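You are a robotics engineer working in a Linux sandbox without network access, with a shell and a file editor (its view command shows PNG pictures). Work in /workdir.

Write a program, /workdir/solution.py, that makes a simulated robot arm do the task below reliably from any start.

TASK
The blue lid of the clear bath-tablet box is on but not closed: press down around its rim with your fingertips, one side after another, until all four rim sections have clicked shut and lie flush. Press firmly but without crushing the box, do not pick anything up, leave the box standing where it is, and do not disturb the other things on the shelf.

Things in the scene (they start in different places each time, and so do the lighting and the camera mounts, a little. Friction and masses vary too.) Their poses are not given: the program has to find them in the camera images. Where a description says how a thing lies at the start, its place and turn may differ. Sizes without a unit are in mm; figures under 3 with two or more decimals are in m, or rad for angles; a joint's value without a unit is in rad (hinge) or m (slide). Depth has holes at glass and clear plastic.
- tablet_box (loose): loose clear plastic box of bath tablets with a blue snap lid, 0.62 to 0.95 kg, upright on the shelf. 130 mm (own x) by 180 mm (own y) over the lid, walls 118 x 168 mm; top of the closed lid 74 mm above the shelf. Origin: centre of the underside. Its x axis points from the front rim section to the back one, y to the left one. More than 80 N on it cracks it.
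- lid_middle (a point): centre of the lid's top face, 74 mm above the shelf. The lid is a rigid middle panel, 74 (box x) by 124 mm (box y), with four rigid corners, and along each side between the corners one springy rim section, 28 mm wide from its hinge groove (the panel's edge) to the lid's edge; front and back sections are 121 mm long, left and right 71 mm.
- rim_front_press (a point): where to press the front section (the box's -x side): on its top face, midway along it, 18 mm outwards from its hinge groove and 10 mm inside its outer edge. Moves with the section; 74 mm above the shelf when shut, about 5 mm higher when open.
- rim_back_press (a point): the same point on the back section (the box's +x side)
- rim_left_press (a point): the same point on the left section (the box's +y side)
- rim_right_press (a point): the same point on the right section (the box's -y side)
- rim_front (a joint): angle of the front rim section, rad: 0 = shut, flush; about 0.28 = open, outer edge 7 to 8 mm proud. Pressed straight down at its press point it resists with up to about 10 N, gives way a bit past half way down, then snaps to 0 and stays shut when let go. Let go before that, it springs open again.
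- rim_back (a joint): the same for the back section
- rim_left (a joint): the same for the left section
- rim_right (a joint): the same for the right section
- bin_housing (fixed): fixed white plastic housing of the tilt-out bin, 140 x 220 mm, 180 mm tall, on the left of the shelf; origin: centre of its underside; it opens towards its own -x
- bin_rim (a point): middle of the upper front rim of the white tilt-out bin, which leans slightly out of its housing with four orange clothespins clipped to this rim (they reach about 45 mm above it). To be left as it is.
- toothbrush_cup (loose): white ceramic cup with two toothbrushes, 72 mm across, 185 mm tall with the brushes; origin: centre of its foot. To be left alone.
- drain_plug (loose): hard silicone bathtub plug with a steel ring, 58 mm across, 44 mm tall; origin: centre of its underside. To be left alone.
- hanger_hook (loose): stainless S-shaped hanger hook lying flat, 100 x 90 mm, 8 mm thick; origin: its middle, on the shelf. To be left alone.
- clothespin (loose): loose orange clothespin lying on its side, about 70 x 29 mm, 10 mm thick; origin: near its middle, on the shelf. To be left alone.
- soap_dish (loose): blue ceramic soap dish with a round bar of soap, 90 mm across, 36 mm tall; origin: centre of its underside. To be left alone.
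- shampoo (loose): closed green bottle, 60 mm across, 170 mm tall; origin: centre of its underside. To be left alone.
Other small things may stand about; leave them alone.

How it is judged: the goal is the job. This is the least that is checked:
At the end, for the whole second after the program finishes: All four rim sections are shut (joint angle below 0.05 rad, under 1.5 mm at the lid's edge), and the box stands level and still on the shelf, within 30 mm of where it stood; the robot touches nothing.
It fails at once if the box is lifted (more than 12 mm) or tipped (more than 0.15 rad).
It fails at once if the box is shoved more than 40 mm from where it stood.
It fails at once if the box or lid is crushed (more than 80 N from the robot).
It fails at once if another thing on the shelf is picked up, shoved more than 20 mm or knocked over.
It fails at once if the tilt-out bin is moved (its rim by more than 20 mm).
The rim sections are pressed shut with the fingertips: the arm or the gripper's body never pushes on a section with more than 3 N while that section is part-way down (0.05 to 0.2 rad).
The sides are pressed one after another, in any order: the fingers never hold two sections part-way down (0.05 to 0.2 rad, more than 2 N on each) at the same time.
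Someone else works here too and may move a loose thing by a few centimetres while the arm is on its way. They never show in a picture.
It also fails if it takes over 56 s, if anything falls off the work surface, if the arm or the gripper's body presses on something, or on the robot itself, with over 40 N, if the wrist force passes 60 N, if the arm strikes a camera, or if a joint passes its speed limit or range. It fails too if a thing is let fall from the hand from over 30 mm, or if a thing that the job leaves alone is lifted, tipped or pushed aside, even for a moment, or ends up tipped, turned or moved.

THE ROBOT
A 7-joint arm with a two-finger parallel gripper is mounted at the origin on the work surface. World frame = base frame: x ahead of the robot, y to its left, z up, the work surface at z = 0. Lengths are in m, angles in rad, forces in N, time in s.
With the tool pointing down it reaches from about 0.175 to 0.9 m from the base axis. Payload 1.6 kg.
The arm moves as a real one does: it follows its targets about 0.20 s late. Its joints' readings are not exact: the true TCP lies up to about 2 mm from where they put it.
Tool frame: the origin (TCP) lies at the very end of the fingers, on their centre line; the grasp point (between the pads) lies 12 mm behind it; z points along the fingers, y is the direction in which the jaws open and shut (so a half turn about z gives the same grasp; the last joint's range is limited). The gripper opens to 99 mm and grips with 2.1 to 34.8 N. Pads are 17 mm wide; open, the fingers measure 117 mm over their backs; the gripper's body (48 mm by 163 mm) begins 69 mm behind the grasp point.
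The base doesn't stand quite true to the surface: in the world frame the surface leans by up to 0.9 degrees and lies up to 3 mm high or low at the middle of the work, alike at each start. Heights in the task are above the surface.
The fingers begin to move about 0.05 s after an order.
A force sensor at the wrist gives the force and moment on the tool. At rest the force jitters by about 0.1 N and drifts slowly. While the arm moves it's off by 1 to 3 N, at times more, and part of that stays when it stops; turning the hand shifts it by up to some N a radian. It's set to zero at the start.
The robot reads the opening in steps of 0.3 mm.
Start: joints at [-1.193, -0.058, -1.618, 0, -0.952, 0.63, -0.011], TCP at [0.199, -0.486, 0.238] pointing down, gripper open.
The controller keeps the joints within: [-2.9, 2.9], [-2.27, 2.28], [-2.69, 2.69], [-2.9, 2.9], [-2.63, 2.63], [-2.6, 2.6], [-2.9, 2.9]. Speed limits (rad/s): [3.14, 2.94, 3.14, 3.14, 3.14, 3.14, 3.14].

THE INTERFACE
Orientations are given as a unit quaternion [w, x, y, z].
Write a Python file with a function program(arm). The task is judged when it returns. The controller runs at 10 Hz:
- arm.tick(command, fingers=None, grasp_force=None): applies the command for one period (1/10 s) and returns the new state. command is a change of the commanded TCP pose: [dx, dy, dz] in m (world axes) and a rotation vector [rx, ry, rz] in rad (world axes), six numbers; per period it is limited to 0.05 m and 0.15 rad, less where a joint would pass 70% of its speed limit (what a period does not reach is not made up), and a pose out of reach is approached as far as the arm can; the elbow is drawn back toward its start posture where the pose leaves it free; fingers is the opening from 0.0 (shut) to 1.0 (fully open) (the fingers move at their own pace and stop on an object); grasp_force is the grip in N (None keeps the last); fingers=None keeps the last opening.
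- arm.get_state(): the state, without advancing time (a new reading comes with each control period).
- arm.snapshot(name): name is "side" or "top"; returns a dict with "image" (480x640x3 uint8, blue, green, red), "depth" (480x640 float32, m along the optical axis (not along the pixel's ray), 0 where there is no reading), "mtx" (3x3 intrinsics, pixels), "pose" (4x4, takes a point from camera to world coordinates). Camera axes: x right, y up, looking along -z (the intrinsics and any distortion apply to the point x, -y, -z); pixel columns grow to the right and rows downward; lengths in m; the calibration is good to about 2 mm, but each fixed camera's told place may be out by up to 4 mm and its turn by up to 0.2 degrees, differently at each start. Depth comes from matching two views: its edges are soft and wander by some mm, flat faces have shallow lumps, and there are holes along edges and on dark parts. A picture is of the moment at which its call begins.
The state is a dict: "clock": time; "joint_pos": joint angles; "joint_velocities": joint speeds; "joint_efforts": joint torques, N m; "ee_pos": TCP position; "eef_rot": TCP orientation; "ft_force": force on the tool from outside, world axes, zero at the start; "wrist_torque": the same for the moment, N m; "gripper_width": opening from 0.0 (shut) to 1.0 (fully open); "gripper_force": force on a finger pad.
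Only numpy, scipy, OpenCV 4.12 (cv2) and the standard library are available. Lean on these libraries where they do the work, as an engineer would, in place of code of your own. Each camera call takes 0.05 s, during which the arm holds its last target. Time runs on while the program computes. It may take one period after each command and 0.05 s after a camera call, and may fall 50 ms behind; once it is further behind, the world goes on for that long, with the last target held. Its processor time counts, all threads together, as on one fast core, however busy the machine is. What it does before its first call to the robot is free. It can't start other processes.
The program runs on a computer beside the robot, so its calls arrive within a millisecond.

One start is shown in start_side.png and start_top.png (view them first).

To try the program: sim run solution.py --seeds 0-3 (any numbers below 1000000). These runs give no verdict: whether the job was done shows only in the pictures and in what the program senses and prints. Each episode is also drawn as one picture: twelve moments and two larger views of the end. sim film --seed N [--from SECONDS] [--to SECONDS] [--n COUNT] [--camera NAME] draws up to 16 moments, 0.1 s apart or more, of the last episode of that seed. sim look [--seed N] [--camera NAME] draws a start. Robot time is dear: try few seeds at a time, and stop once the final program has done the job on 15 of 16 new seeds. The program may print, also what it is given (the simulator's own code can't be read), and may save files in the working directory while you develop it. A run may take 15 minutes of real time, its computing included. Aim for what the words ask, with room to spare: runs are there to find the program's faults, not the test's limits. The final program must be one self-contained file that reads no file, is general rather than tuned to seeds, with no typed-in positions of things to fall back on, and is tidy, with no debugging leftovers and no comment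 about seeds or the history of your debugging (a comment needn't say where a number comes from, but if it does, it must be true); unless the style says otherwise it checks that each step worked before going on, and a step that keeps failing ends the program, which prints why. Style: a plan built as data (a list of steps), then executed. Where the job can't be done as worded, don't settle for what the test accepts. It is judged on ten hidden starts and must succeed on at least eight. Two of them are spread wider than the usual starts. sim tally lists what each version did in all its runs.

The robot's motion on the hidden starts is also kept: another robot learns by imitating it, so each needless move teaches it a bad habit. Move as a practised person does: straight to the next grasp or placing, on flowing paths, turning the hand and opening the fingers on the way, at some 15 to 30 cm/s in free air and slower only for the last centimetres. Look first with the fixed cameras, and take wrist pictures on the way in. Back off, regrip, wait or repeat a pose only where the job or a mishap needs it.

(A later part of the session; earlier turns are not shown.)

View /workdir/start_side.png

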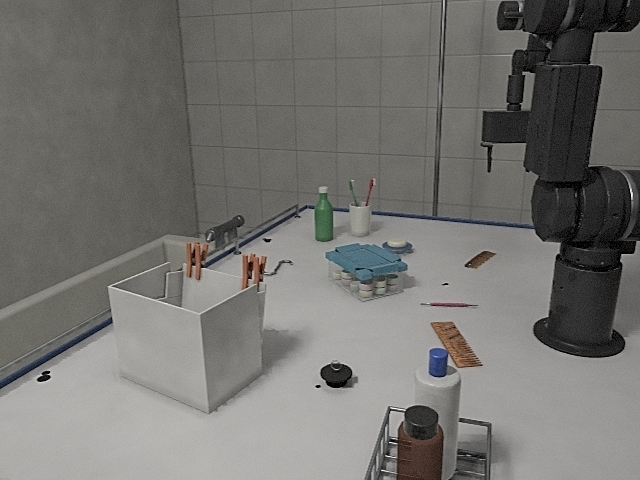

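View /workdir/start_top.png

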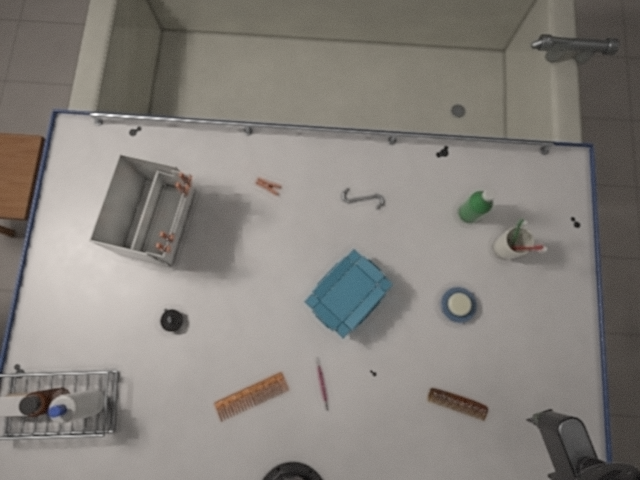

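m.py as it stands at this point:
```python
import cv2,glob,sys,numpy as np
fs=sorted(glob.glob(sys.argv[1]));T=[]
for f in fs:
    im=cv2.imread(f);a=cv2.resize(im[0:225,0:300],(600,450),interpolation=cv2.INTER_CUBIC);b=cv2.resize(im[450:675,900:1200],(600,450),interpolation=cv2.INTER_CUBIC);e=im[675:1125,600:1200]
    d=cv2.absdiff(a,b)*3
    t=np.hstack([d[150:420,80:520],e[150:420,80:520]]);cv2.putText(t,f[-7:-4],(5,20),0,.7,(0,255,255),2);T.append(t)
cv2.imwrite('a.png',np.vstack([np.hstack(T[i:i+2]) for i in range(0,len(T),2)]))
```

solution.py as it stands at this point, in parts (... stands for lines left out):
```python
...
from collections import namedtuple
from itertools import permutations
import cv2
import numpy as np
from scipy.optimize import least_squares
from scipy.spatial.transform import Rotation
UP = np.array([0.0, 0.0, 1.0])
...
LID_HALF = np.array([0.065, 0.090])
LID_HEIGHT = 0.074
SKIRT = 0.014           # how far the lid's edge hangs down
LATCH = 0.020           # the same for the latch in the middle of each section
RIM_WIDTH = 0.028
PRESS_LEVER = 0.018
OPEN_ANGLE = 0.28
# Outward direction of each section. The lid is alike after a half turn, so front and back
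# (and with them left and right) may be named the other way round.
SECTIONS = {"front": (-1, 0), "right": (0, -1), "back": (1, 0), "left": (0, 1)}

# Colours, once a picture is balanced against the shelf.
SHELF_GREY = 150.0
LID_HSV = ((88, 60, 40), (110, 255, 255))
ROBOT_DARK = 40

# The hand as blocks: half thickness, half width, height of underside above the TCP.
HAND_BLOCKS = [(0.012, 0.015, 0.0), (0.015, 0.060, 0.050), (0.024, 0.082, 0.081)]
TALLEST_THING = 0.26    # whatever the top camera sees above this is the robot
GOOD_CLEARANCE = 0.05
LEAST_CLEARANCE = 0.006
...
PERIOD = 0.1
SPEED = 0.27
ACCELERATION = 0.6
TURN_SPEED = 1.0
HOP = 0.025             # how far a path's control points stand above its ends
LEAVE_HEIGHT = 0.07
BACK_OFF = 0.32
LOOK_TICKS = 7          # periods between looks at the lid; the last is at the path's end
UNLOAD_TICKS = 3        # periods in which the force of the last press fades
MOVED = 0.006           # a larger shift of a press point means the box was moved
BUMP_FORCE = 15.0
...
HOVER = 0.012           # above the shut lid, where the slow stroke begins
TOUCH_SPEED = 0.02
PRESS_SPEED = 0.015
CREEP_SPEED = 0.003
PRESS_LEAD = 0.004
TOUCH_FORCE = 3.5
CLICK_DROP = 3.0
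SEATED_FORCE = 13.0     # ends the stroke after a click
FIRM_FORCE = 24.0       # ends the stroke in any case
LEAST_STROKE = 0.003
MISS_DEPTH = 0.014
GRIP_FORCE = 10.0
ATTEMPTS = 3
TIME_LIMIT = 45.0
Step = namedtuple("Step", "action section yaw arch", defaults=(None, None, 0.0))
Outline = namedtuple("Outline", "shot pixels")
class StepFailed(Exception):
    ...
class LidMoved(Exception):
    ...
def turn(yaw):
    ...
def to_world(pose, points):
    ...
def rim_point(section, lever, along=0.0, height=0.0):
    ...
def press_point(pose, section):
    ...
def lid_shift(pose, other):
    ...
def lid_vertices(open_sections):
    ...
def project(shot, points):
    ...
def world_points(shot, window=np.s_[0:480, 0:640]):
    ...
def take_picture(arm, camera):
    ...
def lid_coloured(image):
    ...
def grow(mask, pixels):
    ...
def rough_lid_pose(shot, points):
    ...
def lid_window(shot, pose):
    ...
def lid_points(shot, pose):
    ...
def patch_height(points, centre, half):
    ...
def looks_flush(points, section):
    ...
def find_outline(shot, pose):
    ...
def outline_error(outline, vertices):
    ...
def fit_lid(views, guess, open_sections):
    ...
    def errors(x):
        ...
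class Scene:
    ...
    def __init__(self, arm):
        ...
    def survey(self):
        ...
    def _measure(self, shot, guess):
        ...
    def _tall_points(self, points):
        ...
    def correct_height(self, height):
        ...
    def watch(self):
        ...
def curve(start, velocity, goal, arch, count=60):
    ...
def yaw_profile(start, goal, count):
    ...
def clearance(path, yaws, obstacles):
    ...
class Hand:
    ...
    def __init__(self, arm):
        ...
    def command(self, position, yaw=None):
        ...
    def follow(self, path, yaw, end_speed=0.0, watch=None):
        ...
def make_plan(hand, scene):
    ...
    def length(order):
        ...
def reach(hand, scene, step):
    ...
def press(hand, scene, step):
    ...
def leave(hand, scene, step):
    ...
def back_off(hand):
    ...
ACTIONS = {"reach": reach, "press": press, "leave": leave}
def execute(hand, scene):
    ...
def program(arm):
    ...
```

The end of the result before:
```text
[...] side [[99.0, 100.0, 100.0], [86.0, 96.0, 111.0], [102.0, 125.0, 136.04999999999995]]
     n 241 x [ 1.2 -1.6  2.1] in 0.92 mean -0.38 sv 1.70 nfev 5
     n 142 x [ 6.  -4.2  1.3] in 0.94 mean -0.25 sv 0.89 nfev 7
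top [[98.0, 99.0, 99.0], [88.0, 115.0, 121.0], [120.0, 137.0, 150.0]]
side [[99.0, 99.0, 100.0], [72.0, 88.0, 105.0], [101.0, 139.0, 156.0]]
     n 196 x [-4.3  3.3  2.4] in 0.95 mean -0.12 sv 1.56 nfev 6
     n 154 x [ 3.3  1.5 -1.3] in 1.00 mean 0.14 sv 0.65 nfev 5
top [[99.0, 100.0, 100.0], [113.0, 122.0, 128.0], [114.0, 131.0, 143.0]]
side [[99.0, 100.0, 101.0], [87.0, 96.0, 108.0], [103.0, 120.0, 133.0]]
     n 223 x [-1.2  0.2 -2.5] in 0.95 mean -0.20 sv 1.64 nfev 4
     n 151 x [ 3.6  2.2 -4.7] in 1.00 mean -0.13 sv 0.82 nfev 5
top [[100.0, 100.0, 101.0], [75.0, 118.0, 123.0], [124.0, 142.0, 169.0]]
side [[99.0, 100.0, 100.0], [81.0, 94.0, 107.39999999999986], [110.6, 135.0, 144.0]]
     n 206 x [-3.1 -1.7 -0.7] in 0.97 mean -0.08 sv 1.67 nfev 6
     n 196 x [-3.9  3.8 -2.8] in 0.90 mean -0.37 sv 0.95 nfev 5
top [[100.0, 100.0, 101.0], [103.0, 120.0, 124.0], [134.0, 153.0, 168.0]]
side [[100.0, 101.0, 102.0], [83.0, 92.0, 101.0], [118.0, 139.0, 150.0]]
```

```bash
cd /workdir; sed -i 's/(88, 60, 40), (110/(88, 50, 40), (110/' solution.py; python3 t4.py | head -14; sed -n '1,75p;300,470p' solution.py; sim run solution.py --seeds 200-207
```

```text
[0.45, 0.45, 0.45]          0.2   0.2   0.1   0.3   0.3   0.3   0.3 
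[0.65, 0.65, 0.65]          0.2   0.1   0.2   0.2   0.4   0.4   0.1 
[1.5, 1.5, 1.5]             0.4   0.1   0.2   0.1   0.1   0.2   0.1 
[1.9, 1.9, 1.9]             0.4   0.3   0.9   0.9   0.7   1.2   1.7 
[0.88, 1, 1.12]             0.4   0.2   0.2   0.1   0.5   0.0   0.1 
[0.8, 1, 1.2]               0.3   0.1   0.1   0.1   0.1   0.2   0.1 
[1.12, 1, 0.88]             0.2   0.1   0.1   0.1   0.1   0.2   0.0 
[1.2, 1, 0.8]               0.3   0.1   0.1   0.1   0.4   0.1   0.2 
[1, 1.1, 1]                 0.0   0.0   0.0   0.0   0.0   0.0   0.0 
[1, 0.9, 1]                 0.0   0.0   0.0   0.0   0.0   0.0   0.0 
side cut -15                0.6   0.3   0.2   3.7*  0.1   1.1   0.2 
side cut 0                  0.8   0.3   0.5   3.7*  0.2   1.1   0.3 
side cut 15                 0.8*  3.6*  0.8   3.7*  1.6*  1.2   2.7*
side cut 25                 0.8*  3.6*  1.5*  3.7*  1.6*  0.7*  2.7*
"""Press the four rim sections of the tablet box's lid shut, one after another.

The fixed cameras find the lid and the tall things around it. A plan (a list of
steps) takes the shut fingertips round the rim. The lid is watched while the
hand travels, and each press is limited and confirmed by the wrist force.
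"""
from collections import namedtuple
from itertools import permutations

import cv2
import numpy as np
from scipy.optimize import least_squares
from scipy.spatial.transform import Rotation

UP = np.array([0.0, 0.0, 1.0])

# The lid, in its own frame: origin at the centre of its top face.
LID_HALF = np.array([0.065, 0.090])
LID_HEIGHT = 0.074
SKIRT = 0.014           # how far the lid's edge hangs down
LATCH = 0.020           # the same for the latch in the middle of each section
RIM_WIDTH = 0.028
PRESS_LEVER = 0.018
OPEN_ANGLE = 0.28
# Outward direction of each section. The lid is alike after a half turn, so front and back
# (and with them left and right) may be named the other way round.
SECTIONS = {"front": (-1, 0), "right": (0, -1), "back": (1, 0), "left": (0, 1)}

# Colours, once a picture is balanced against the shelf.
SHELF_GREY = 150.0
LID_HSV = ((88, 50, 40), (110, 255, 255))
ROBOT_DARK = 40

# The hand as blocks: half thickness, half width, height of underside above the TCP.
HAND_BLOCKS = [(0.012, 0.015, 0.0), (0.015, 0.060, 0.050), (0.024, 0.082, 0.081)]
TALLEST_THING = 0.26    # whatever the top camera sees above this is the robot
GOOD_CLEARANCE = 0.05
LEAST_CLEARANCE = 0.006

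# Free motion.
PERIOD = 0.1
SPEED = 0.27
ACCELERATION = 0.6
TURN_SPEED = 1.0
HOP = 0.025             # how far a path's control points stand above its ends
LEAVE_HEIGHT = 0.07
BACK_OFF = 0.32
LOOK_TICKS = 7          # periods between looks at the lid; the last is at the path's end
UNLOAD_TICKS = 3        # periods in which the force of the last press fades
MOVED = 0.006           # a larger shift of a press point means the box was moved
BUMP_FORCE = 15.0

# Pressing. The arm is springy, so the target's lead over the TCP bounds the force.
HOVER = 0.012           # above the shut lid, where the slow stroke begins
TOUCH_SPEED = 0.02
PRESS_SPEED = 0.015
CREEP_SPEED = 0.003
PRESS_LEAD = 0.004
TOUCH_FORCE = 3.5
CLICK_DROP = 3.0
SEATED_FORCE = 13.0     # ends the stroke after a click
FIRM_FORCE = 24.0       # ends the stroke in any case
LEAST_STROKE = 0.003
MISS_DEPTH = 0.014
GRIP_FORCE = 10.0

ATTEMPTS = 3
TIME_LIMIT = 45.0

Step = namedtuple("Step", "action section yaw arch", defaults=(None, None, 0.0))
Outline = namedtuple("Outline", "shot pixels")


class StepFailed(Exception):
    """A step did not have the result that the plan expects."""
        return points[np.unique(cells, return_index=True)[1]]

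    def correct_height(self, height):
        """Take the lid's height from touch; what the cameras see stays as it is."""
        change = np.array([0.0, 0.0, height - self.lid[2], 0.0])
        self.lid = self.lid + change
        self.bias = {name: bias - change for name, bias in self.bias.items()}

    def watch(self):
        """Check the lid's place; a second camera is used only if the first leaves doubt."""
        views, pose = [], None
        for name, bias in self.bias.items():
            views.append((find_outline(take_picture(self.arm, name), self.lid + bias), bias))
            pose = fit_lid(views, self.lid, self.open)
            if pose is not None and lid_shift(pose, self.lid) < MOVED:
                return
        if pose is not None:
            print(f"The box has moved by {1000 * lid_shift(pose, self.lid):.0f} mm.")
            self.lid = pose
            raise LidMoved


# -------------------------------------------------------------------- motion

def curve(start, velocity, goal, arch, count=60):
    """A path that carries on from the present velocity and comes straight down on the goal."""
    lead = start + 0.25 * velocity + 0.5 * arch * UP
    lead[2] = max(lead[2], goal[2] + HOP)
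    drop = goal + (max(HOP, 0.7 * (start[2] - goal[2])) + arch) * UP
    t = np.linspace(0.0, 1.0, count)[:, None]
    return (1 - t) ** 3 * start + 3 * t * (1 - t) * ((1 - t) * lead + t * drop) + t ** 3 * goal


def yaw_profile(start, goal, count):
    """Turn smoothly on the way and be done before the path's end."""
    t = np.minimum(np.linspace(0.0, 1.2, count), 1.0)
    return start + (goal - start) * t * t * (3 - 2 * t)


def clearance(path, yaws, obstacles):
    """The least distance between the hand and the obstacles along a path."""
    offset = obstacles[None] - path[:, None]
    c, s = np.cos(yaws)[:, None], np.sin(yaws)[:, None]
    x = np.abs(c * offset[..., 0] + s * offset[..., 1])
    y = np.abs(c * offset[..., 1] - s * offset[..., 0])
    squares = [np.maximum(x - thick, 0) ** 2 + np.maximum(y - wide, 0) ** 2
               + np.maximum(under - offset[..., 2], 0) ** 2 for thick, wide, under in HAND_BLOCKS]
    return np.sqrt(np.min(squares, initial=GOOD_CLEARANCE ** 2))


class Hand:
    """The downward-pointing hand with shut fingers, and its commanded pose."""

    def __init__(self, arm):
        self.arm = arm
        state = arm.get_state()
        self.position = np.array(state["ee_pos"])
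        self.velocity = np.zeros(3)
        x_axis = Rotation.from_quat(np.roll(state["eef_rot"], -1)).apply([1.0, 0.0, 0.0])
        self.yaw = np.arctan2(x_axis[1], x_axis[0])
        self.home, self.home_yaw = self.position.copy(), self.yaw

    def command(self, position, yaw=None):
        yaw = self.yaw if yaw is None else yaw
        change = position - self.position
        state = self.arm.tick([*change, 0.0, 0.0, yaw - self.yaw], fingers=0.0, grasp_force=GRIP_FORCE)
        self.position, self.yaw, self.velocity = position, yaw, change / PERIOD
        return state

    def follow(self, path, yaw, end_speed=0.0, watch=None):
        """Run along a path with even acceleration, calling `watch` now and then."""
        yaws = yaw_profile(self.yaw, yaw, len(path))
        lengths = np.linalg.norm(np.diff(path, axis=0), axis=1)
        run = np.cumsum(lengths) - lengths / 2
        rising = np.sqrt(self.velocity @ self.velocity + 2 * ACCELERATION * run)
        falling = np.sqrt(end_speed ** 2 + 2 * ACCELERATION * (lengths.sum() - run))
        spans = lengths / np.minimum(np.minimum(rising, falling), SPEED)
        times = np.append(0.0, np.cumsum(np.maximum(spans, np.abs(np.diff(yaws)) / TURN_SPEED)))
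        ticks = np.linspace(0.0, times[-1], max(round(times[-1] / PERIOD), 1) + 1)[1:]
        looks = range(len(ticks) - 1, UNLOAD_TICKS, -LOOK_TICKS)
        for i, t in enumerate(ticks):
            position = np.array([np.interp(t, times, axis) for axis in path.T])
            state = self.command(position, np.interp(t, times, yaws))
            if i >= UNLOAD_TICKS and np.linalg.norm(state["ft_force"]) > BUMP_FORCE:
                self.command(np.array(state["ee_pos"]))
                raise StepFailed("the hand met something on its way")
            if watch and i in looks:
                watch()


# ---------------------------------------------------------------------- plan

def make_plan(hand, scene):
    """Go round the open sections the shortest way, with one turn of the hand for all."""
    hovers = {s: press_point(scene.lid, s) + HOVER * UP for s in scene.open}

    def length(order):
        stops = [hand.position] + [hovers[s] for s in order]
        return np.linalg.norm(np.diff(stops, axis=0), axis=1).sum()

    order = min(permutations(hovers), key=length)
    first = order[0]
    hops = [curve(hovers[a] - HOVER * UP, np.zeros(3), hovers[b], 0.0, 7)
            for a, b in zip(order, order[1:])]
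    round_trip = np.vstack(hops + [hovers[s] - HOVER * UP for s in order])

    # Hand yaws square to the lid or in between, which the wrist reaches with room to spare.
    yaws = scene.lid[3] + np.radians(np.arange(0, 180, 15))
    yaws = hand.home_yaw + (yaws - hand.home_yaw + np.pi / 3) % np.pi - np.pi / 3
    best = (np.inf, 0.0, None, None)
    for arch in (0.0, 0.06, 0.14):
        way_in = curve(hand.position, hand.velocity, hovers[first], arch, 20)
        path = np.vstack([way_in, round_trip])
        offsets = scene.obstacles[:, None, :2] - path[None, :, :2]
        obstacles = scene.obstacles[(np.linalg.norm(offsets, axis=-1) < 0.14).any(axis=1)]
        for yaw in yaws:
            effort = abs(yaw - hand.yaw) + abs(np.sin(2 * (yaw - scene.lid[3]))) + 10 * arch
            if effort >= best[0]:
                continue
            profile = np.append(yaw_profile(hand.yaw, yaw, len(way_in)), [yaw] * len(round_trip))
            room = clearance(path, profile, obstacles)
            cost = effort + 12 * (1 - room / GOOD_CLEARANCE) ** 2
            if cost < best[0]:
                best = (cost, room, yaw, arch)
    _, room, yaw, arch = best
    if room < LEAST_CLEARANCE:
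        raise StepFailed("there is no room for the hand beside the box")

    plan = []
    for section in order:
        plan += [Step("reach", section, yaw, arch if section == first else 0.0), Step("press", section)]
    return plan + [Step("leave")]


# --------------------------------------------------------------------- steps

def reach(hand, scene, step):
    """Bring the fingertips just above a section's press point."""
    goal = press_point(scene.lid, step.section) + HOVER * UP
    path = curve(hand.position, hand.velocity, goal, step.arch)
    hand.follow(path, step.yaw, TOUCH_SPEED, scene.watch)


def press(hand, scene, step):
    """Push straight down until the section has given way and is seated, then unload it."""
    state = hand.arm.get_state()
    rest = state["ft_force"][2]
    peak, clicked, touch_height = 0.0, False, None
    while True:
        if touch_height is None:
            speed = TOUCH_SPEED
        else:
            slack = PRESS_LEAD - (state["ee_pos"][2] - hand.position[2])
            speed = np.clip(slack / PERIOD, CREEP_SPEED, PRESS_SPEED)
        state = hand.command(hand.position - speed * PERIOD * UP)
        height, force = state["ee_pos"][2], state["ft_force"][2] - rest
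        if touch_height is None and force > TOUCH_FORCE:
            touch_height = height
        sunk = 0.0 if touch_height is None else touch_height - height
        peak = max(peak, force)
        clicked |= peak > TOUCH_FORCE and force < peak - CLICK_DROP
        seated = force > (SEATED_FORCE if clicked and sunk > LEAST_STROKE else FIRM_FORCE)
        if seated or hand.position[2] < scene.lid[2] - MISS_DEPTH - PRESS_LEAD:
            break
    hand.command(hand.position + (height + 0.001 - hand.position[2]) * UP)

    if not seated:
        raise StepFailed(f"the fingertips found no firm stop at the {step.section} section")
    if sunk < LEAST_STROKE:
        scene.unyielding.add(step.section)
        raise StepFailed(f"the {step.section} section did not give way")
seed 200: ran (12.09 s, 0.09 s of it while the program computed)
  peaks (forces smoothed over 0.04 s; joint_speed as a share of its limit): {'wrist_N': 20.82, 'joint_speed': 0.17}
  printed:
    left: shut, 7.0 mm stroke, 13 N, click felt
    front: shut, 6.8 mm stroke, 13 N, click felt
    right: shut, 5.1 mm stroke, 19 N, click felt
    back: shut, 5.4 mm stroke, 15 N, click felt
    All four rim sections are shut.
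seed 201: ran (12.08 s, 0.08 s of it while the program computed)
  peaks (forces smoothed over 0.04 s; joint_speed as a share of its limit): {'wrist_N': 20.83, 'joint_speed': 0.24}
  printed:
    left: shut, 4.4 mm stroke, 14 N, click felt
    front: shut, 4.7 mm stroke, 13 N, click felt
    right: shut, 7.2 mm stroke, 15 N, click felt
    back: shut, 7.3 mm stroke, 18 N, click felt
    All four rim sections are shut.
seed 202: ran (12.15 s, 0.15 s of it while the program computed)
  peaks (forces smoothed over 0.04 s; joint_speed as a share of its limit): {'wrist_N': 19.87, 'joint_speed': 0.17}
  printed:
    left: shut, 5.4 mm stroke, 17 N, click felt
    front: shut, 6.9 mm stroke, 17 N, click felt
    right: shut, 5.6 mm stroke, 18 N, click felt
    back: shut, 5.2 mm stroke, 16 N, click felt
    All four rim sections are shut.
seed 203: ran (12.55 s)
  peaks (forces smoothed over 0.04 s; joint_speed as a share of its limit): {'wrist_N': 19.53, 'joint_speed': 0.19}
  printed:
    front: shut, 5.3 mm stroke, 17 N, click felt
    right: shut, 4.6 mm stroke, 16 N, click felt
    back: shut, 6.8 mm stroke, 16 N, click felt
    left: shut, 6.2 mm stroke, 17 N, click felt
    All four rim sections are shut.
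seed 204: ran (12.35 s)
  peaks (forces smoothed over 0.04 s; joint_speed as a share of its limit): {'wrist_N': 21.56, 'joint_speed': 0.31}
  printed:
    front: shut, 5.9 mm stroke, 15 N, click felt
    right: shut, 6.9 mm stroke, 15 N, click felt
    back: shut, 5.6 mm stroke, 19 N, click felt
    left: shut, 5.0 mm stroke, 16 N, click felt
    All four rim sections are shut.
seed 205: ran (12.14 s, 0.34 s of it while the program computed)
  peaks (forces smoothed over 0.04 s; joint_speed as a share of its limit): {'wrist_N': 23.85, 'joint_speed': 0.19}
  printed:
    left: shut, 5.2 mm stroke, 20 N, click felt
    front: shut, 6.7 mm stroke, 18 N, click felt
    right: shut, 7.0 mm stroke, 19 N, click felt
    back: shut, 6.6 mm stroke, 15 N, click felt
    All four rim sections are shut.
seed 206: ran (12.72 s, 0.28 s of it while the program computed)
  peaks (forces smoothed over 0.04 s; joint_speed as a share of its limit): {'wrist_N': 20.34, 'joint_speed': 0.2}
  printed:
    left: shut, 6.5 mm stroke, 15 N, click felt
    front: shut, 6.4 mm stroke, 15 N, click felt
    right: shut, 5.3 mm stroke, 14 N, click felt
    back: shut, 6.1 mm stroke, 17 N, click felt
    All four rim sections are shut.
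seed 207: ran (12.15 s)
  peaks (forces smoothed over 0.04 s; joint_speed as a share of its limit): {'wrist_N': 24.09, 'joint_speed': 0.22}
  printed:
    left: shut, 5.2 mm stroke, 20 N, click felt
    back: shut, 6.9 mm stroke, 17 N, click felt
    right: shut, 6.5 mm stroke, 13 N, click felt
    front: shut, 6.2 mm stroke, 14 N, click felt
    All four rim sections are shut.
seed 200 drawn, picture: /workdir/pics/film_29_200.png
seed 201 drawn, picture: /workdir/pics/film_29_201.png
seed 202 drawn, picture: /workdir/pics/film_29_202.png
seed 203 drawn, picture: /workdir/pics/film_29_203.png
seed 204 drawn, picture: /workdir/pics/film_29_204.png
seed 205 drawn, picture: /workdir/pics/film_29_205.png
seed 206 drawn, picture: /workdir/pics/film_29_206.png
seed 207 drawn, picture: /workdir/pics/film_29_207.png
8 run
```

```bash
cd /workdir; sim run solution.py --seeds 208-215 | grep -v drawn; python3 m.py 'pics/film_*_20[0-7].png'; cp a.png b.png; python3 m.py 'pics/film_*_2[01][0-9].png' ; python3 -c "
import cv2;a=cv2.imread('a.png');cv2.imwrite('a.png',a[1080:])"; sim tally
```

View /workdir/b.png

View /workdir/a.png

```text
seed 208: ran (12.63 s, 0.28 s of it while the program computed)
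  peaks (forces smoothed over 0.04 s; joint_speed as a share of its limit): {'wrist_N': 24.57, 'joint_speed': 0.22}
  printed:
    left: shut, 5.2 mm stroke, 21 N, click felt
    front: shut, 6.3 mm stroke, 13 N, click felt
    right: shut, 5.6 mm stroke, 17 N, click felt
    back: shut, 5.7 mm stroke, 14 N, click felt
    All four rim sections are shut.
seed 209: ran (12.61 s, 0.26 s of it while the program computed)
  peaks (forces smoothed over 0.04 s; joint_speed as a share of its limit): {'wrist_N': 21.51, 'joint_speed': 0.27}
  printed:
    left: shut, 5.9 mm stroke, 14 N, click felt
    front: shut, 6.5 mm stroke, 19 N, click felt
    right: shut, 6.5 mm stroke, 15 N, click felt
    back: shut, 5.3 mm stroke, 14 N, click felt
    All four rim sections are shut.
seed 210: ran (12.72 s, 0.17 s of it while the program computed)
  peaks (forces smoothed over 0.04 s; joint_speed as a share of its limit): {'wrist_N': 23.1, 'joint_speed': 0.23}
  printed:
    right: shut, 7.2 mm stroke, 15 N, click felt
    front: shut, 5.3 mm stroke, 21 N, click felt
    left: shut, 4.7 mm stroke, 16 N, click felt
    back: shut, 6.6 mm stroke, 16 N, click felt
    All four rim sections are shut.
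seed 211: ran (12.44 s, 0.19 s of it while the program computed)
  peaks (forces smoothed over 0.04 s; joint_speed as a share of its limit): {'wrist_N': 23.6, 'joint_speed': 0.26}
  printed:
    left: shut, 7.2 mm stroke, 14 N, click felt
    front: shut, 5.4 mm stroke, 19 N, click felt
    right: shut, 5.6 mm stroke, 21 N, click felt
    back: shut, 6.2 mm stroke, 18 N, click felt
    All four rim sections are shut.
seed 212: ran (12.5 s)
  peaks (forces smoothed over 0.04 s; joint_speed as a share of its limit): {'wrist_N': 21.33, 'joint_speed': 0.2}
  printed:
    front: shut, 6.9 mm stroke, 18 N, click felt
    right: shut, 6.7 mm stroke, 14 N, click felt
    back: shut, 5.2 mm stroke, 17 N, click felt
    left: shut, 5.7 mm stroke, 19 N, click felt
    All four rim sections are shut.
seed 213: ran (12.85 s)
  peaks (forces smoothed over 0.04 s; joint_speed as a share of its limit): {'wrist_N': 19.9, 'joint_speed': 0.29}
  printed:
    front: shut, 7.1 mm stroke, 13 N, click felt
    left: shut, 7.4 mm stroke, 16 N, click felt
    back: shut, 6.7 mm stroke, 17 N, click felt
    right: shut, 4.4 mm stroke, 15 N, click felt
    All four rim sections are shut.
seed 214: ran (12.67 s, 0.17 s of it while the program computed)
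  peaks (forces smoothed over 0.04 s; joint_speed as a share of its limit): {'wrist_N': 21.33, 'joint_speed': 0.22}
  printed:
    right: shut, 6.6 mm stroke, 19 N, click felt
    front: shut, 5.2 mm stroke, 18 N, click felt
    left: shut, 5.4 mm stroke, 18 N, click felt
    back: shut, 6.5 mm stroke, 16 N, click felt
    All four rim sections are shut.
seed 215: ran (12.68 s, 0.38 s of it while the program computed)
  peaks (forces smoothed over 0.04 s; joint_speed as a share of its limit): {'wrist_N': 21.72, 'joint_speed': 0.18}
  printed:
    left: shut, 4.8 mm stroke, 16 N, click felt
    front: shut, 6.4 mm stroke, 18 N, click felt
    right: shut, 7.1 mm stroke, 16 N, click felt
    back: shut, 7.3 mm stroke, 19 N, click felt
    All four rim sections are shut.
8 run
version 1, cap.py: 6 runs, on seeds 0-5; peak wrist force 0 N, highest fall 0 mm, largest shift of a thing to be left alone 0 mm
version 2, exp.py: 1 runs, on seeds 0; peak wrist force 56 N, highest fall 0 mm, largest shift of a thing to be left alone 0 mm
version 3, dev.py: 4 runs, on seeds 1-4; peak wrist force 23 N, highest fall 0 mm, largest shift of a thing to be left alone 0 mm
version 4, dev0.py: 1 runs, on seeds 5; peak wrist force 19 N, highest fall 0 mm, largest shift of a thing to be left alone 0 mm
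version 5, dev1.py: 1 runs, on seeds 6; peak wrist force 26 N, highest fall 0 mm, largest shift of a thing to be left alone 0 mm
version 6, solution.py: 8 runs, on seeds 100-107; peak wrist force 24 N, highest fall 0 mm, largest shift of a thing to be left alone 0 mm
version 7, solution.py as it stands: 16 runs, on seeds 200-215; peak wrist force 25 N, highest fall 0 mm, largest shift of a thing to be left alone 1 mm
```

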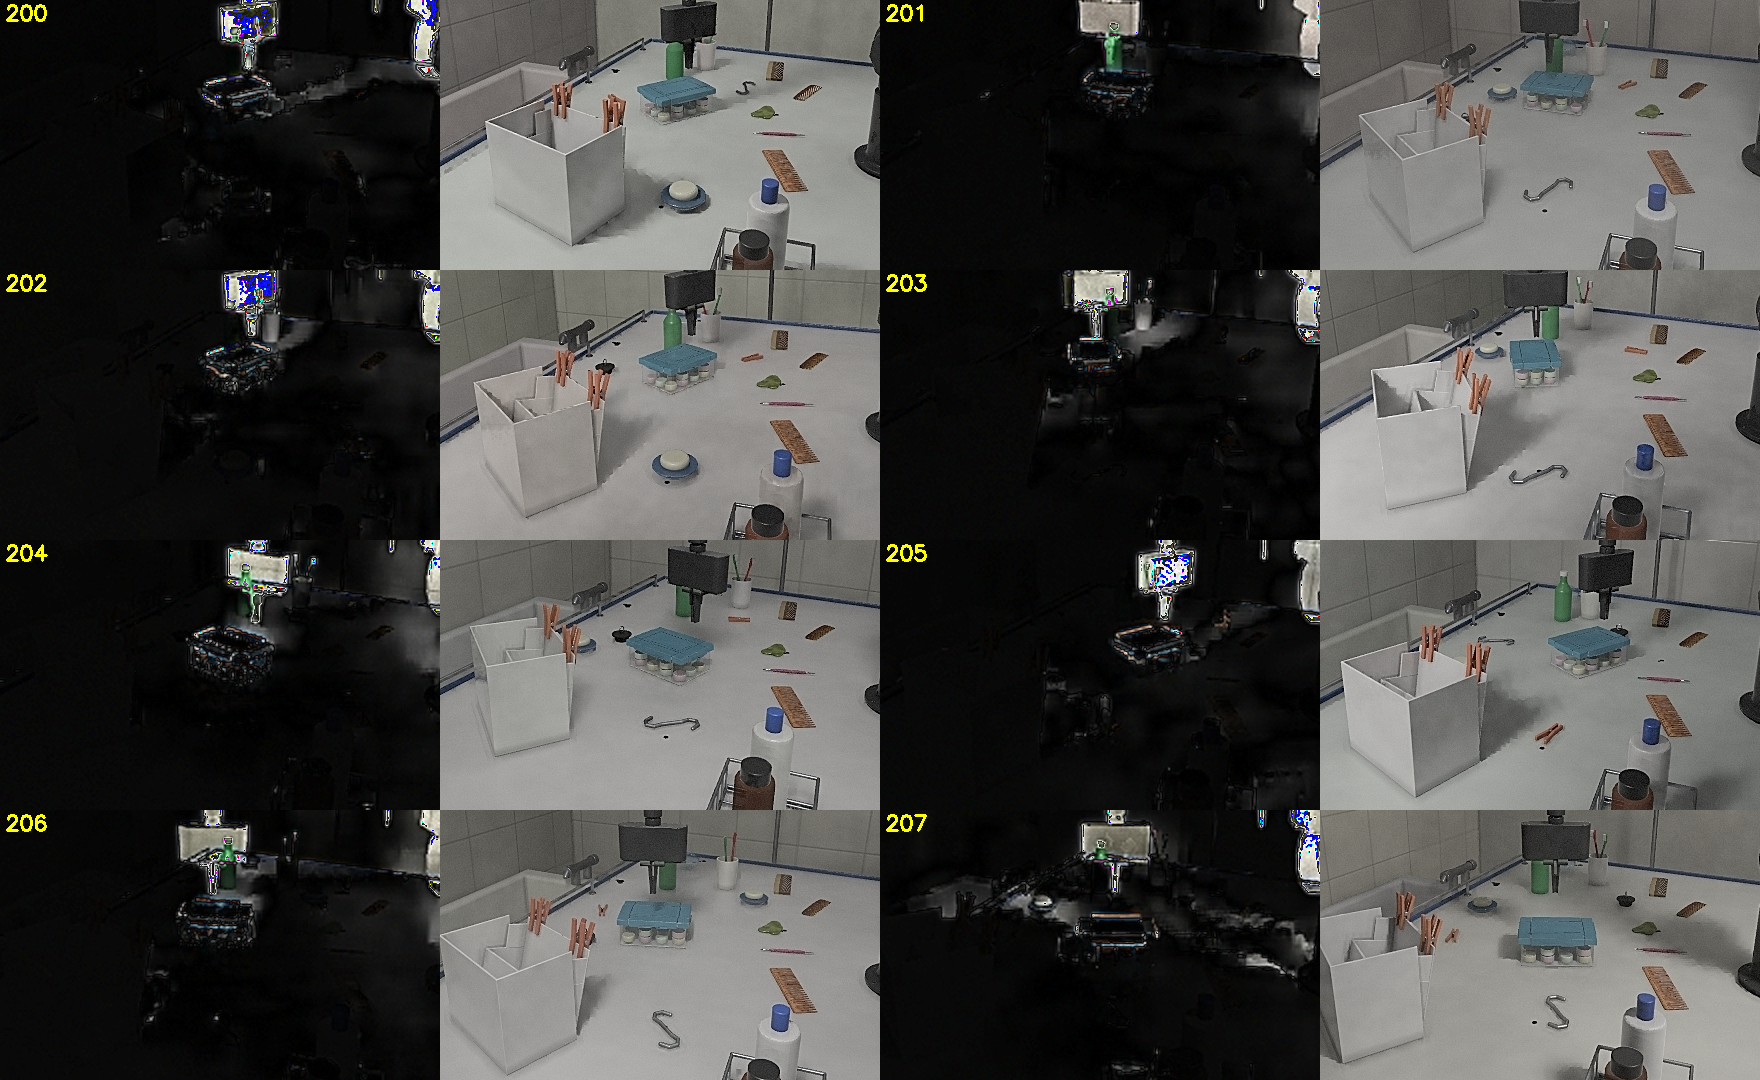

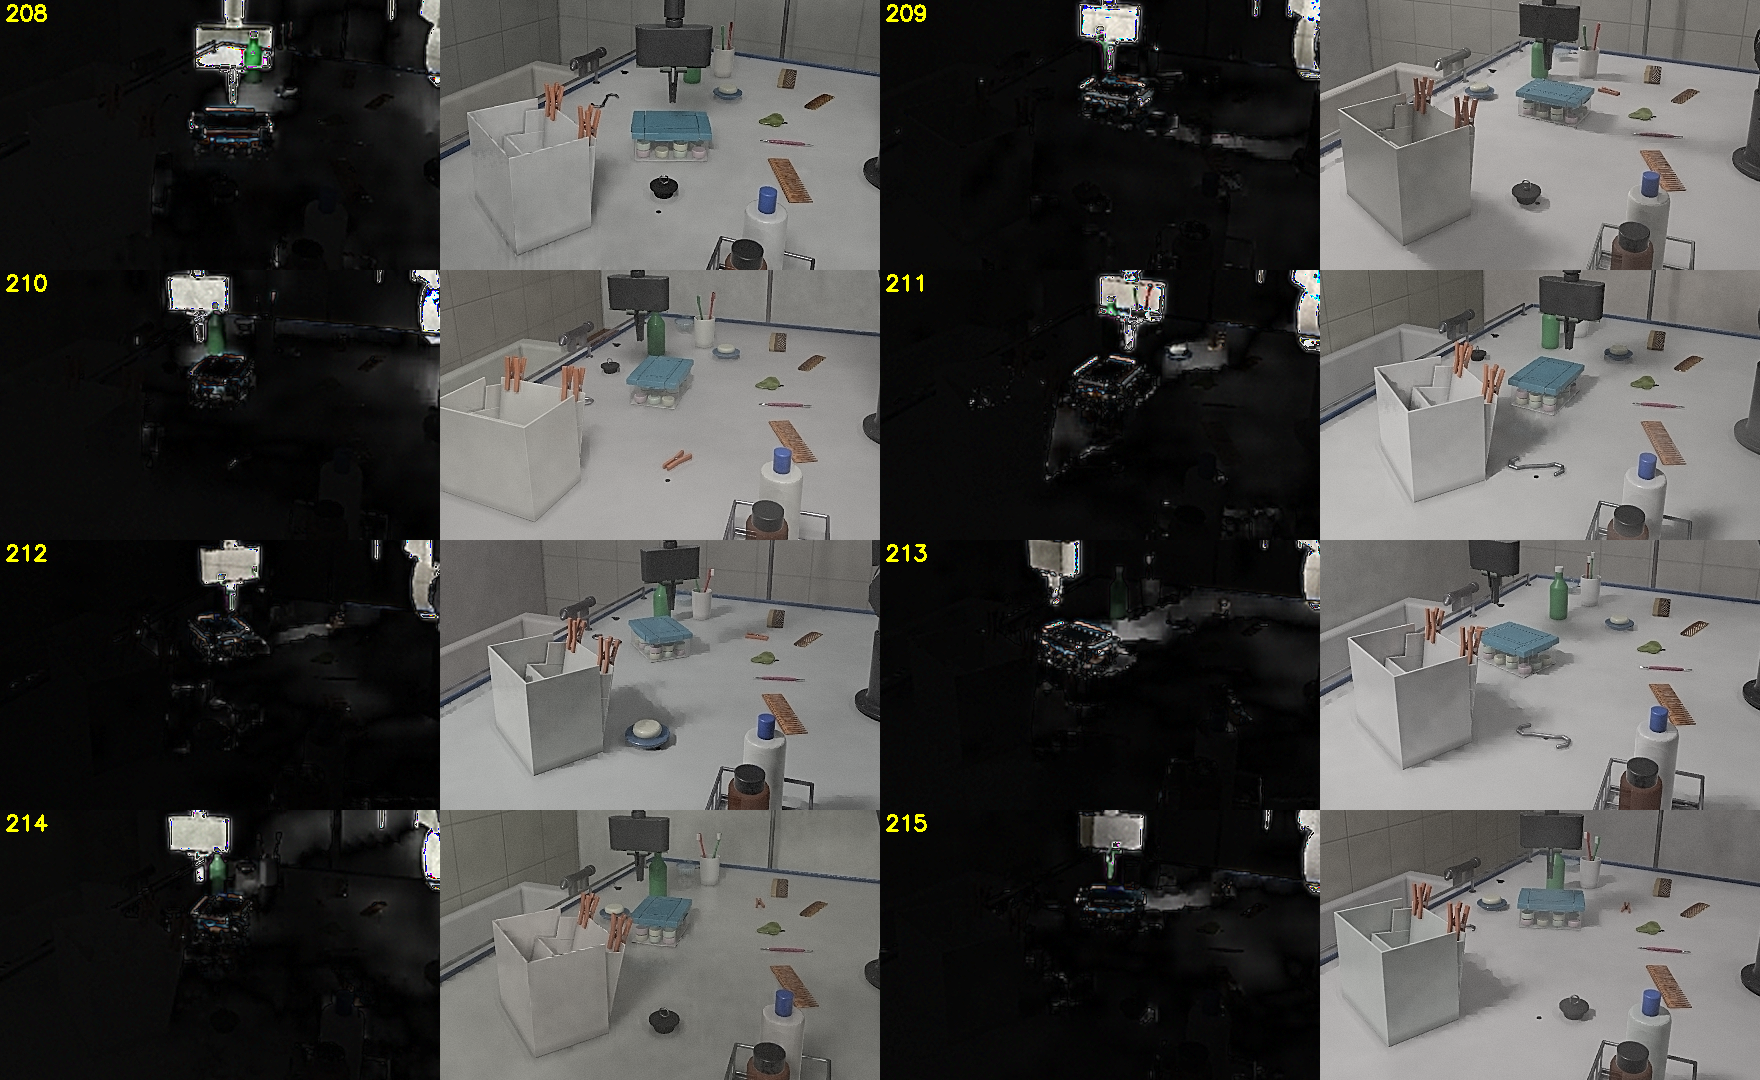

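```bash
cd /workdir; for s in $(seq 200 215); do sim look --seed $s --camera top; done > looks.txt; head -2 looks.txt; python3 - <<'E'
import cv2,re,numpy as np
fs=re.findall(r'/\S+\.png',open('looks.txt').read());T=[]
for i,f in enumerate(fs):
    im=cv2.resize(cv2.imread(f),(640,480))[110:400,60:600].copy();cv2.putText(im,str(200+i),(5,20),0,.7,(0,0,255),2);T.append(im)
cv2.imwrite('a.png',np.vstack([np.hstack(T[i:i+4]) for i in range(0,16,4)]))
E
```

View /workdir/a.png

```text
picture: /workdir/pics/look_1.png
picture: /workdir/pics/look_2.png
```

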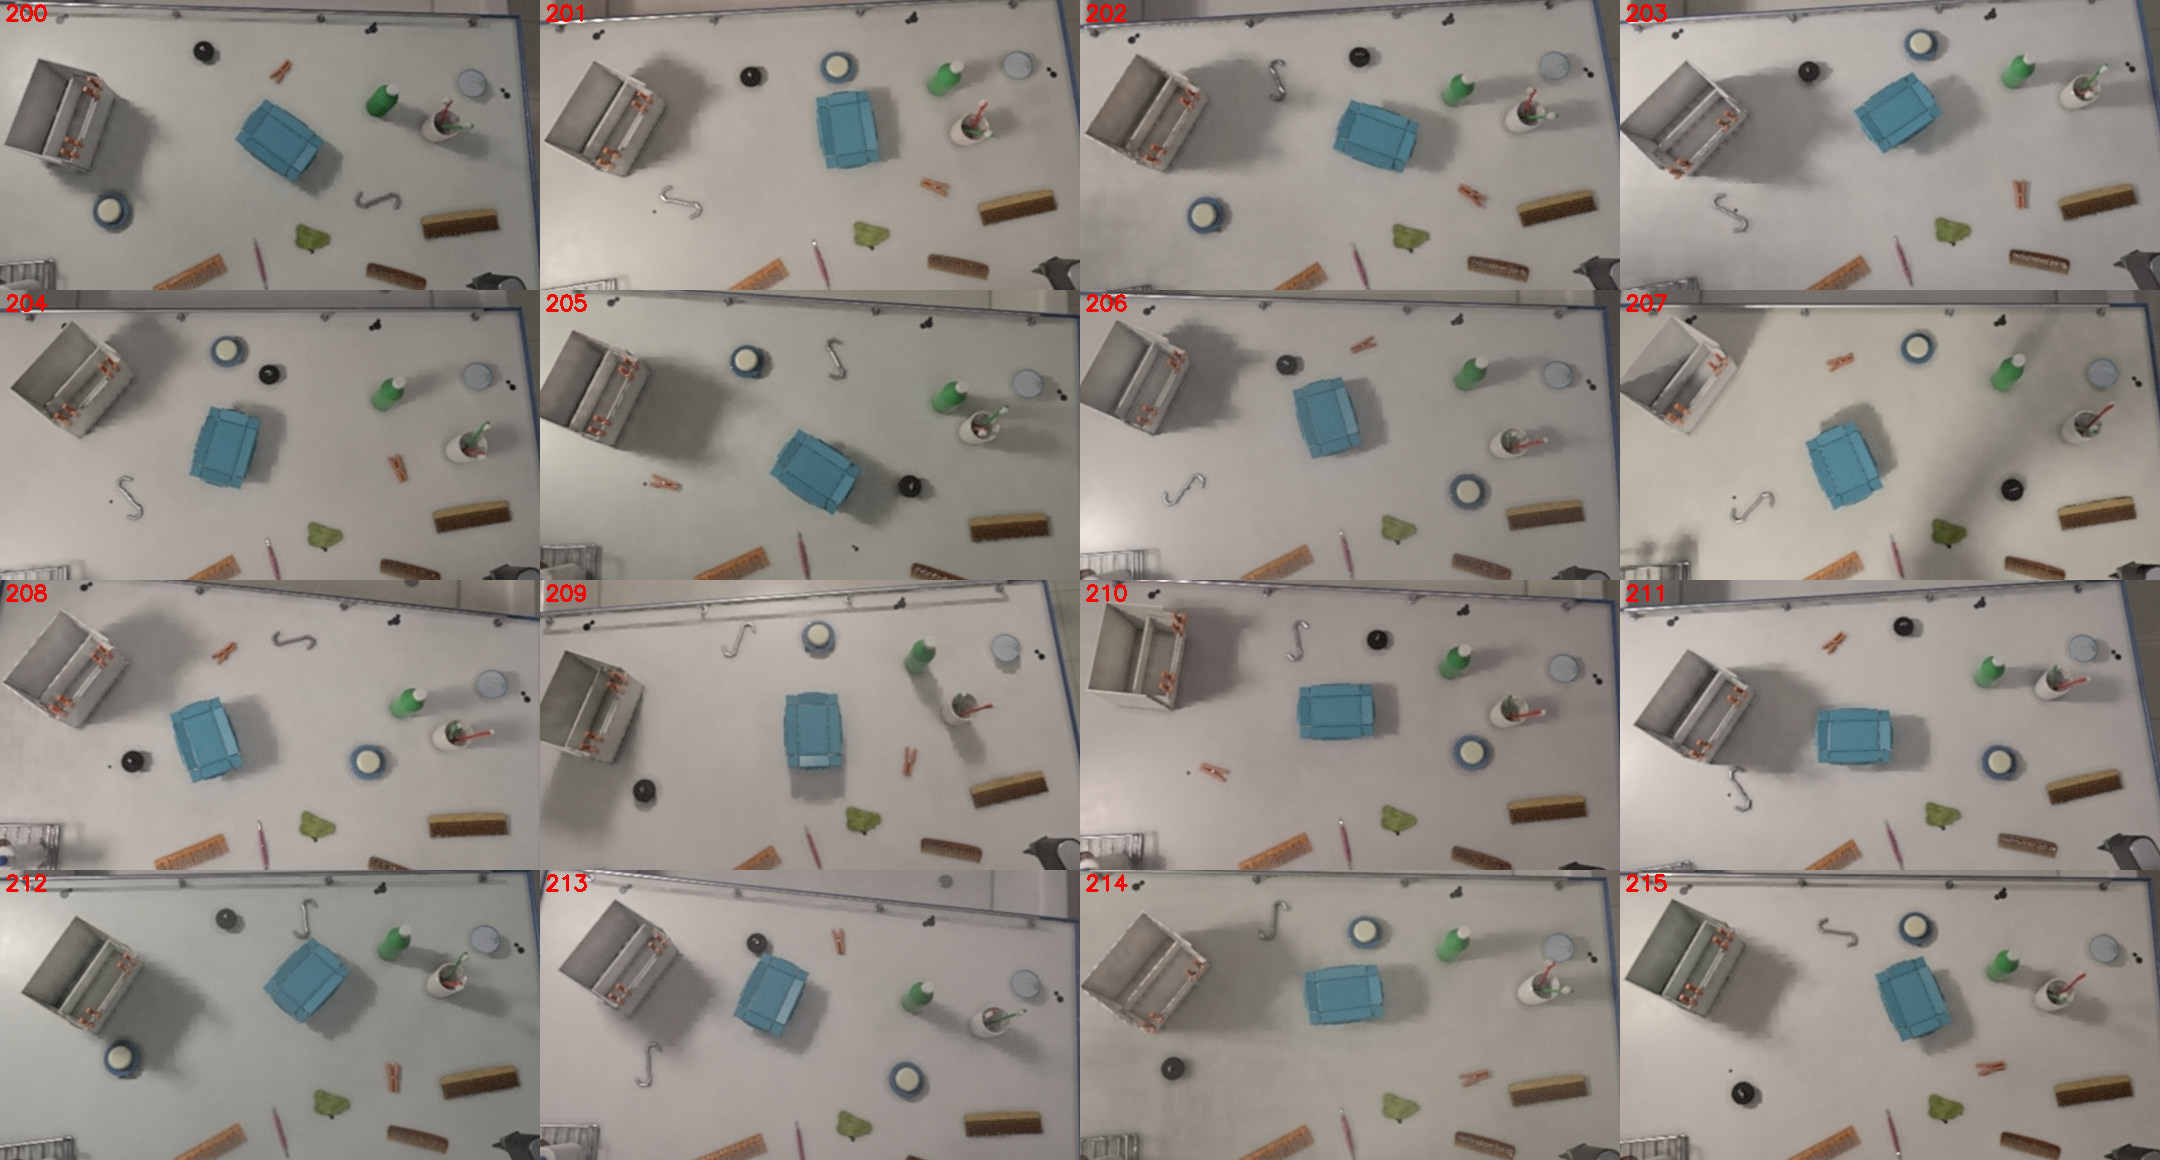

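```bash
cd /workdir; rm -rf data ex __pycache__ cap.py exp.py per.py dev*.py inj.py wrap.py t[1-4].py v*.py m.py a.png b.png looks.txt; ls; tail -58 solution.py
```

```text
pics
solution.py
start_side.png
start_top.png

    if not seated:
        raise StepFailed(f"the fingertips found no firm stop at the {step.section} section")
    if sunk < LEAST_STROKE:
        scene.unyielding.add(step.section)
        raise StepFailed(f"the {step.section} section did not give way")
    scene.open.remove(step.section)
    scene.correct_height(height)
    print(f"{step.section}: shut, {1000 * sunk:.1f} mm stroke, {force:.0f} N, "
          f"{'click felt' if clicked else 'no click felt'}")


def leave(hand, scene, step):
    """Lift the fingertips clear of the lid."""
    hand.follow(np.linspace(hand.position, hand.position + LEAVE_HEIGHT * UP, 30), hand.yaw)


def back_off(hand):
    """After a failed step, rise and swing aside so that the top camera sees the lid."""
    way = hand.home - hand.position
    if np.linalg.norm(way) < 0.01:
        return
    aside = hand.position + way * min(1.0, BACK_OFF / np.linalg.norm(way))
    aside[2] = hand.home[2]
    hand.velocity = np.zeros(3)
    hand.follow(curve(aside, hand.velocity, hand.position, 0.06)[::-1], hand.yaw)
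    for _ in range(2):
        hand.command(hand.position)


ACTIONS = {"reach": reach, "press": press, "leave": leave}


def execute(hand, scene):
    """Run the plan, and plan anew on the move whenever the box is seen to have moved."""
    while scene.open:
        try:
            for step in make_plan(hand, scene):
                if hand.arm.get_state()["clock"] > TIME_LIMIT:
                    raise StepFailed("time is running out")
                ACTIONS[step.action](hand, scene, step)
        except LidMoved:
            continue


def program(arm):
    hand, scene = Hand(arm), Scene(arm)
    for attempt in range(ATTEMPTS):
        try:
            if attempt:
                back_off(hand)
            scene.survey()
            execute(hand, scene)
            print("All four rim sections are shut.")
            return
        except StepFailed as failure:
            print(f"Step failed: {failure}.")
    print(f"Giving up; not confirmed shut: {', '.join(scene.open) or 'none'}.")
```

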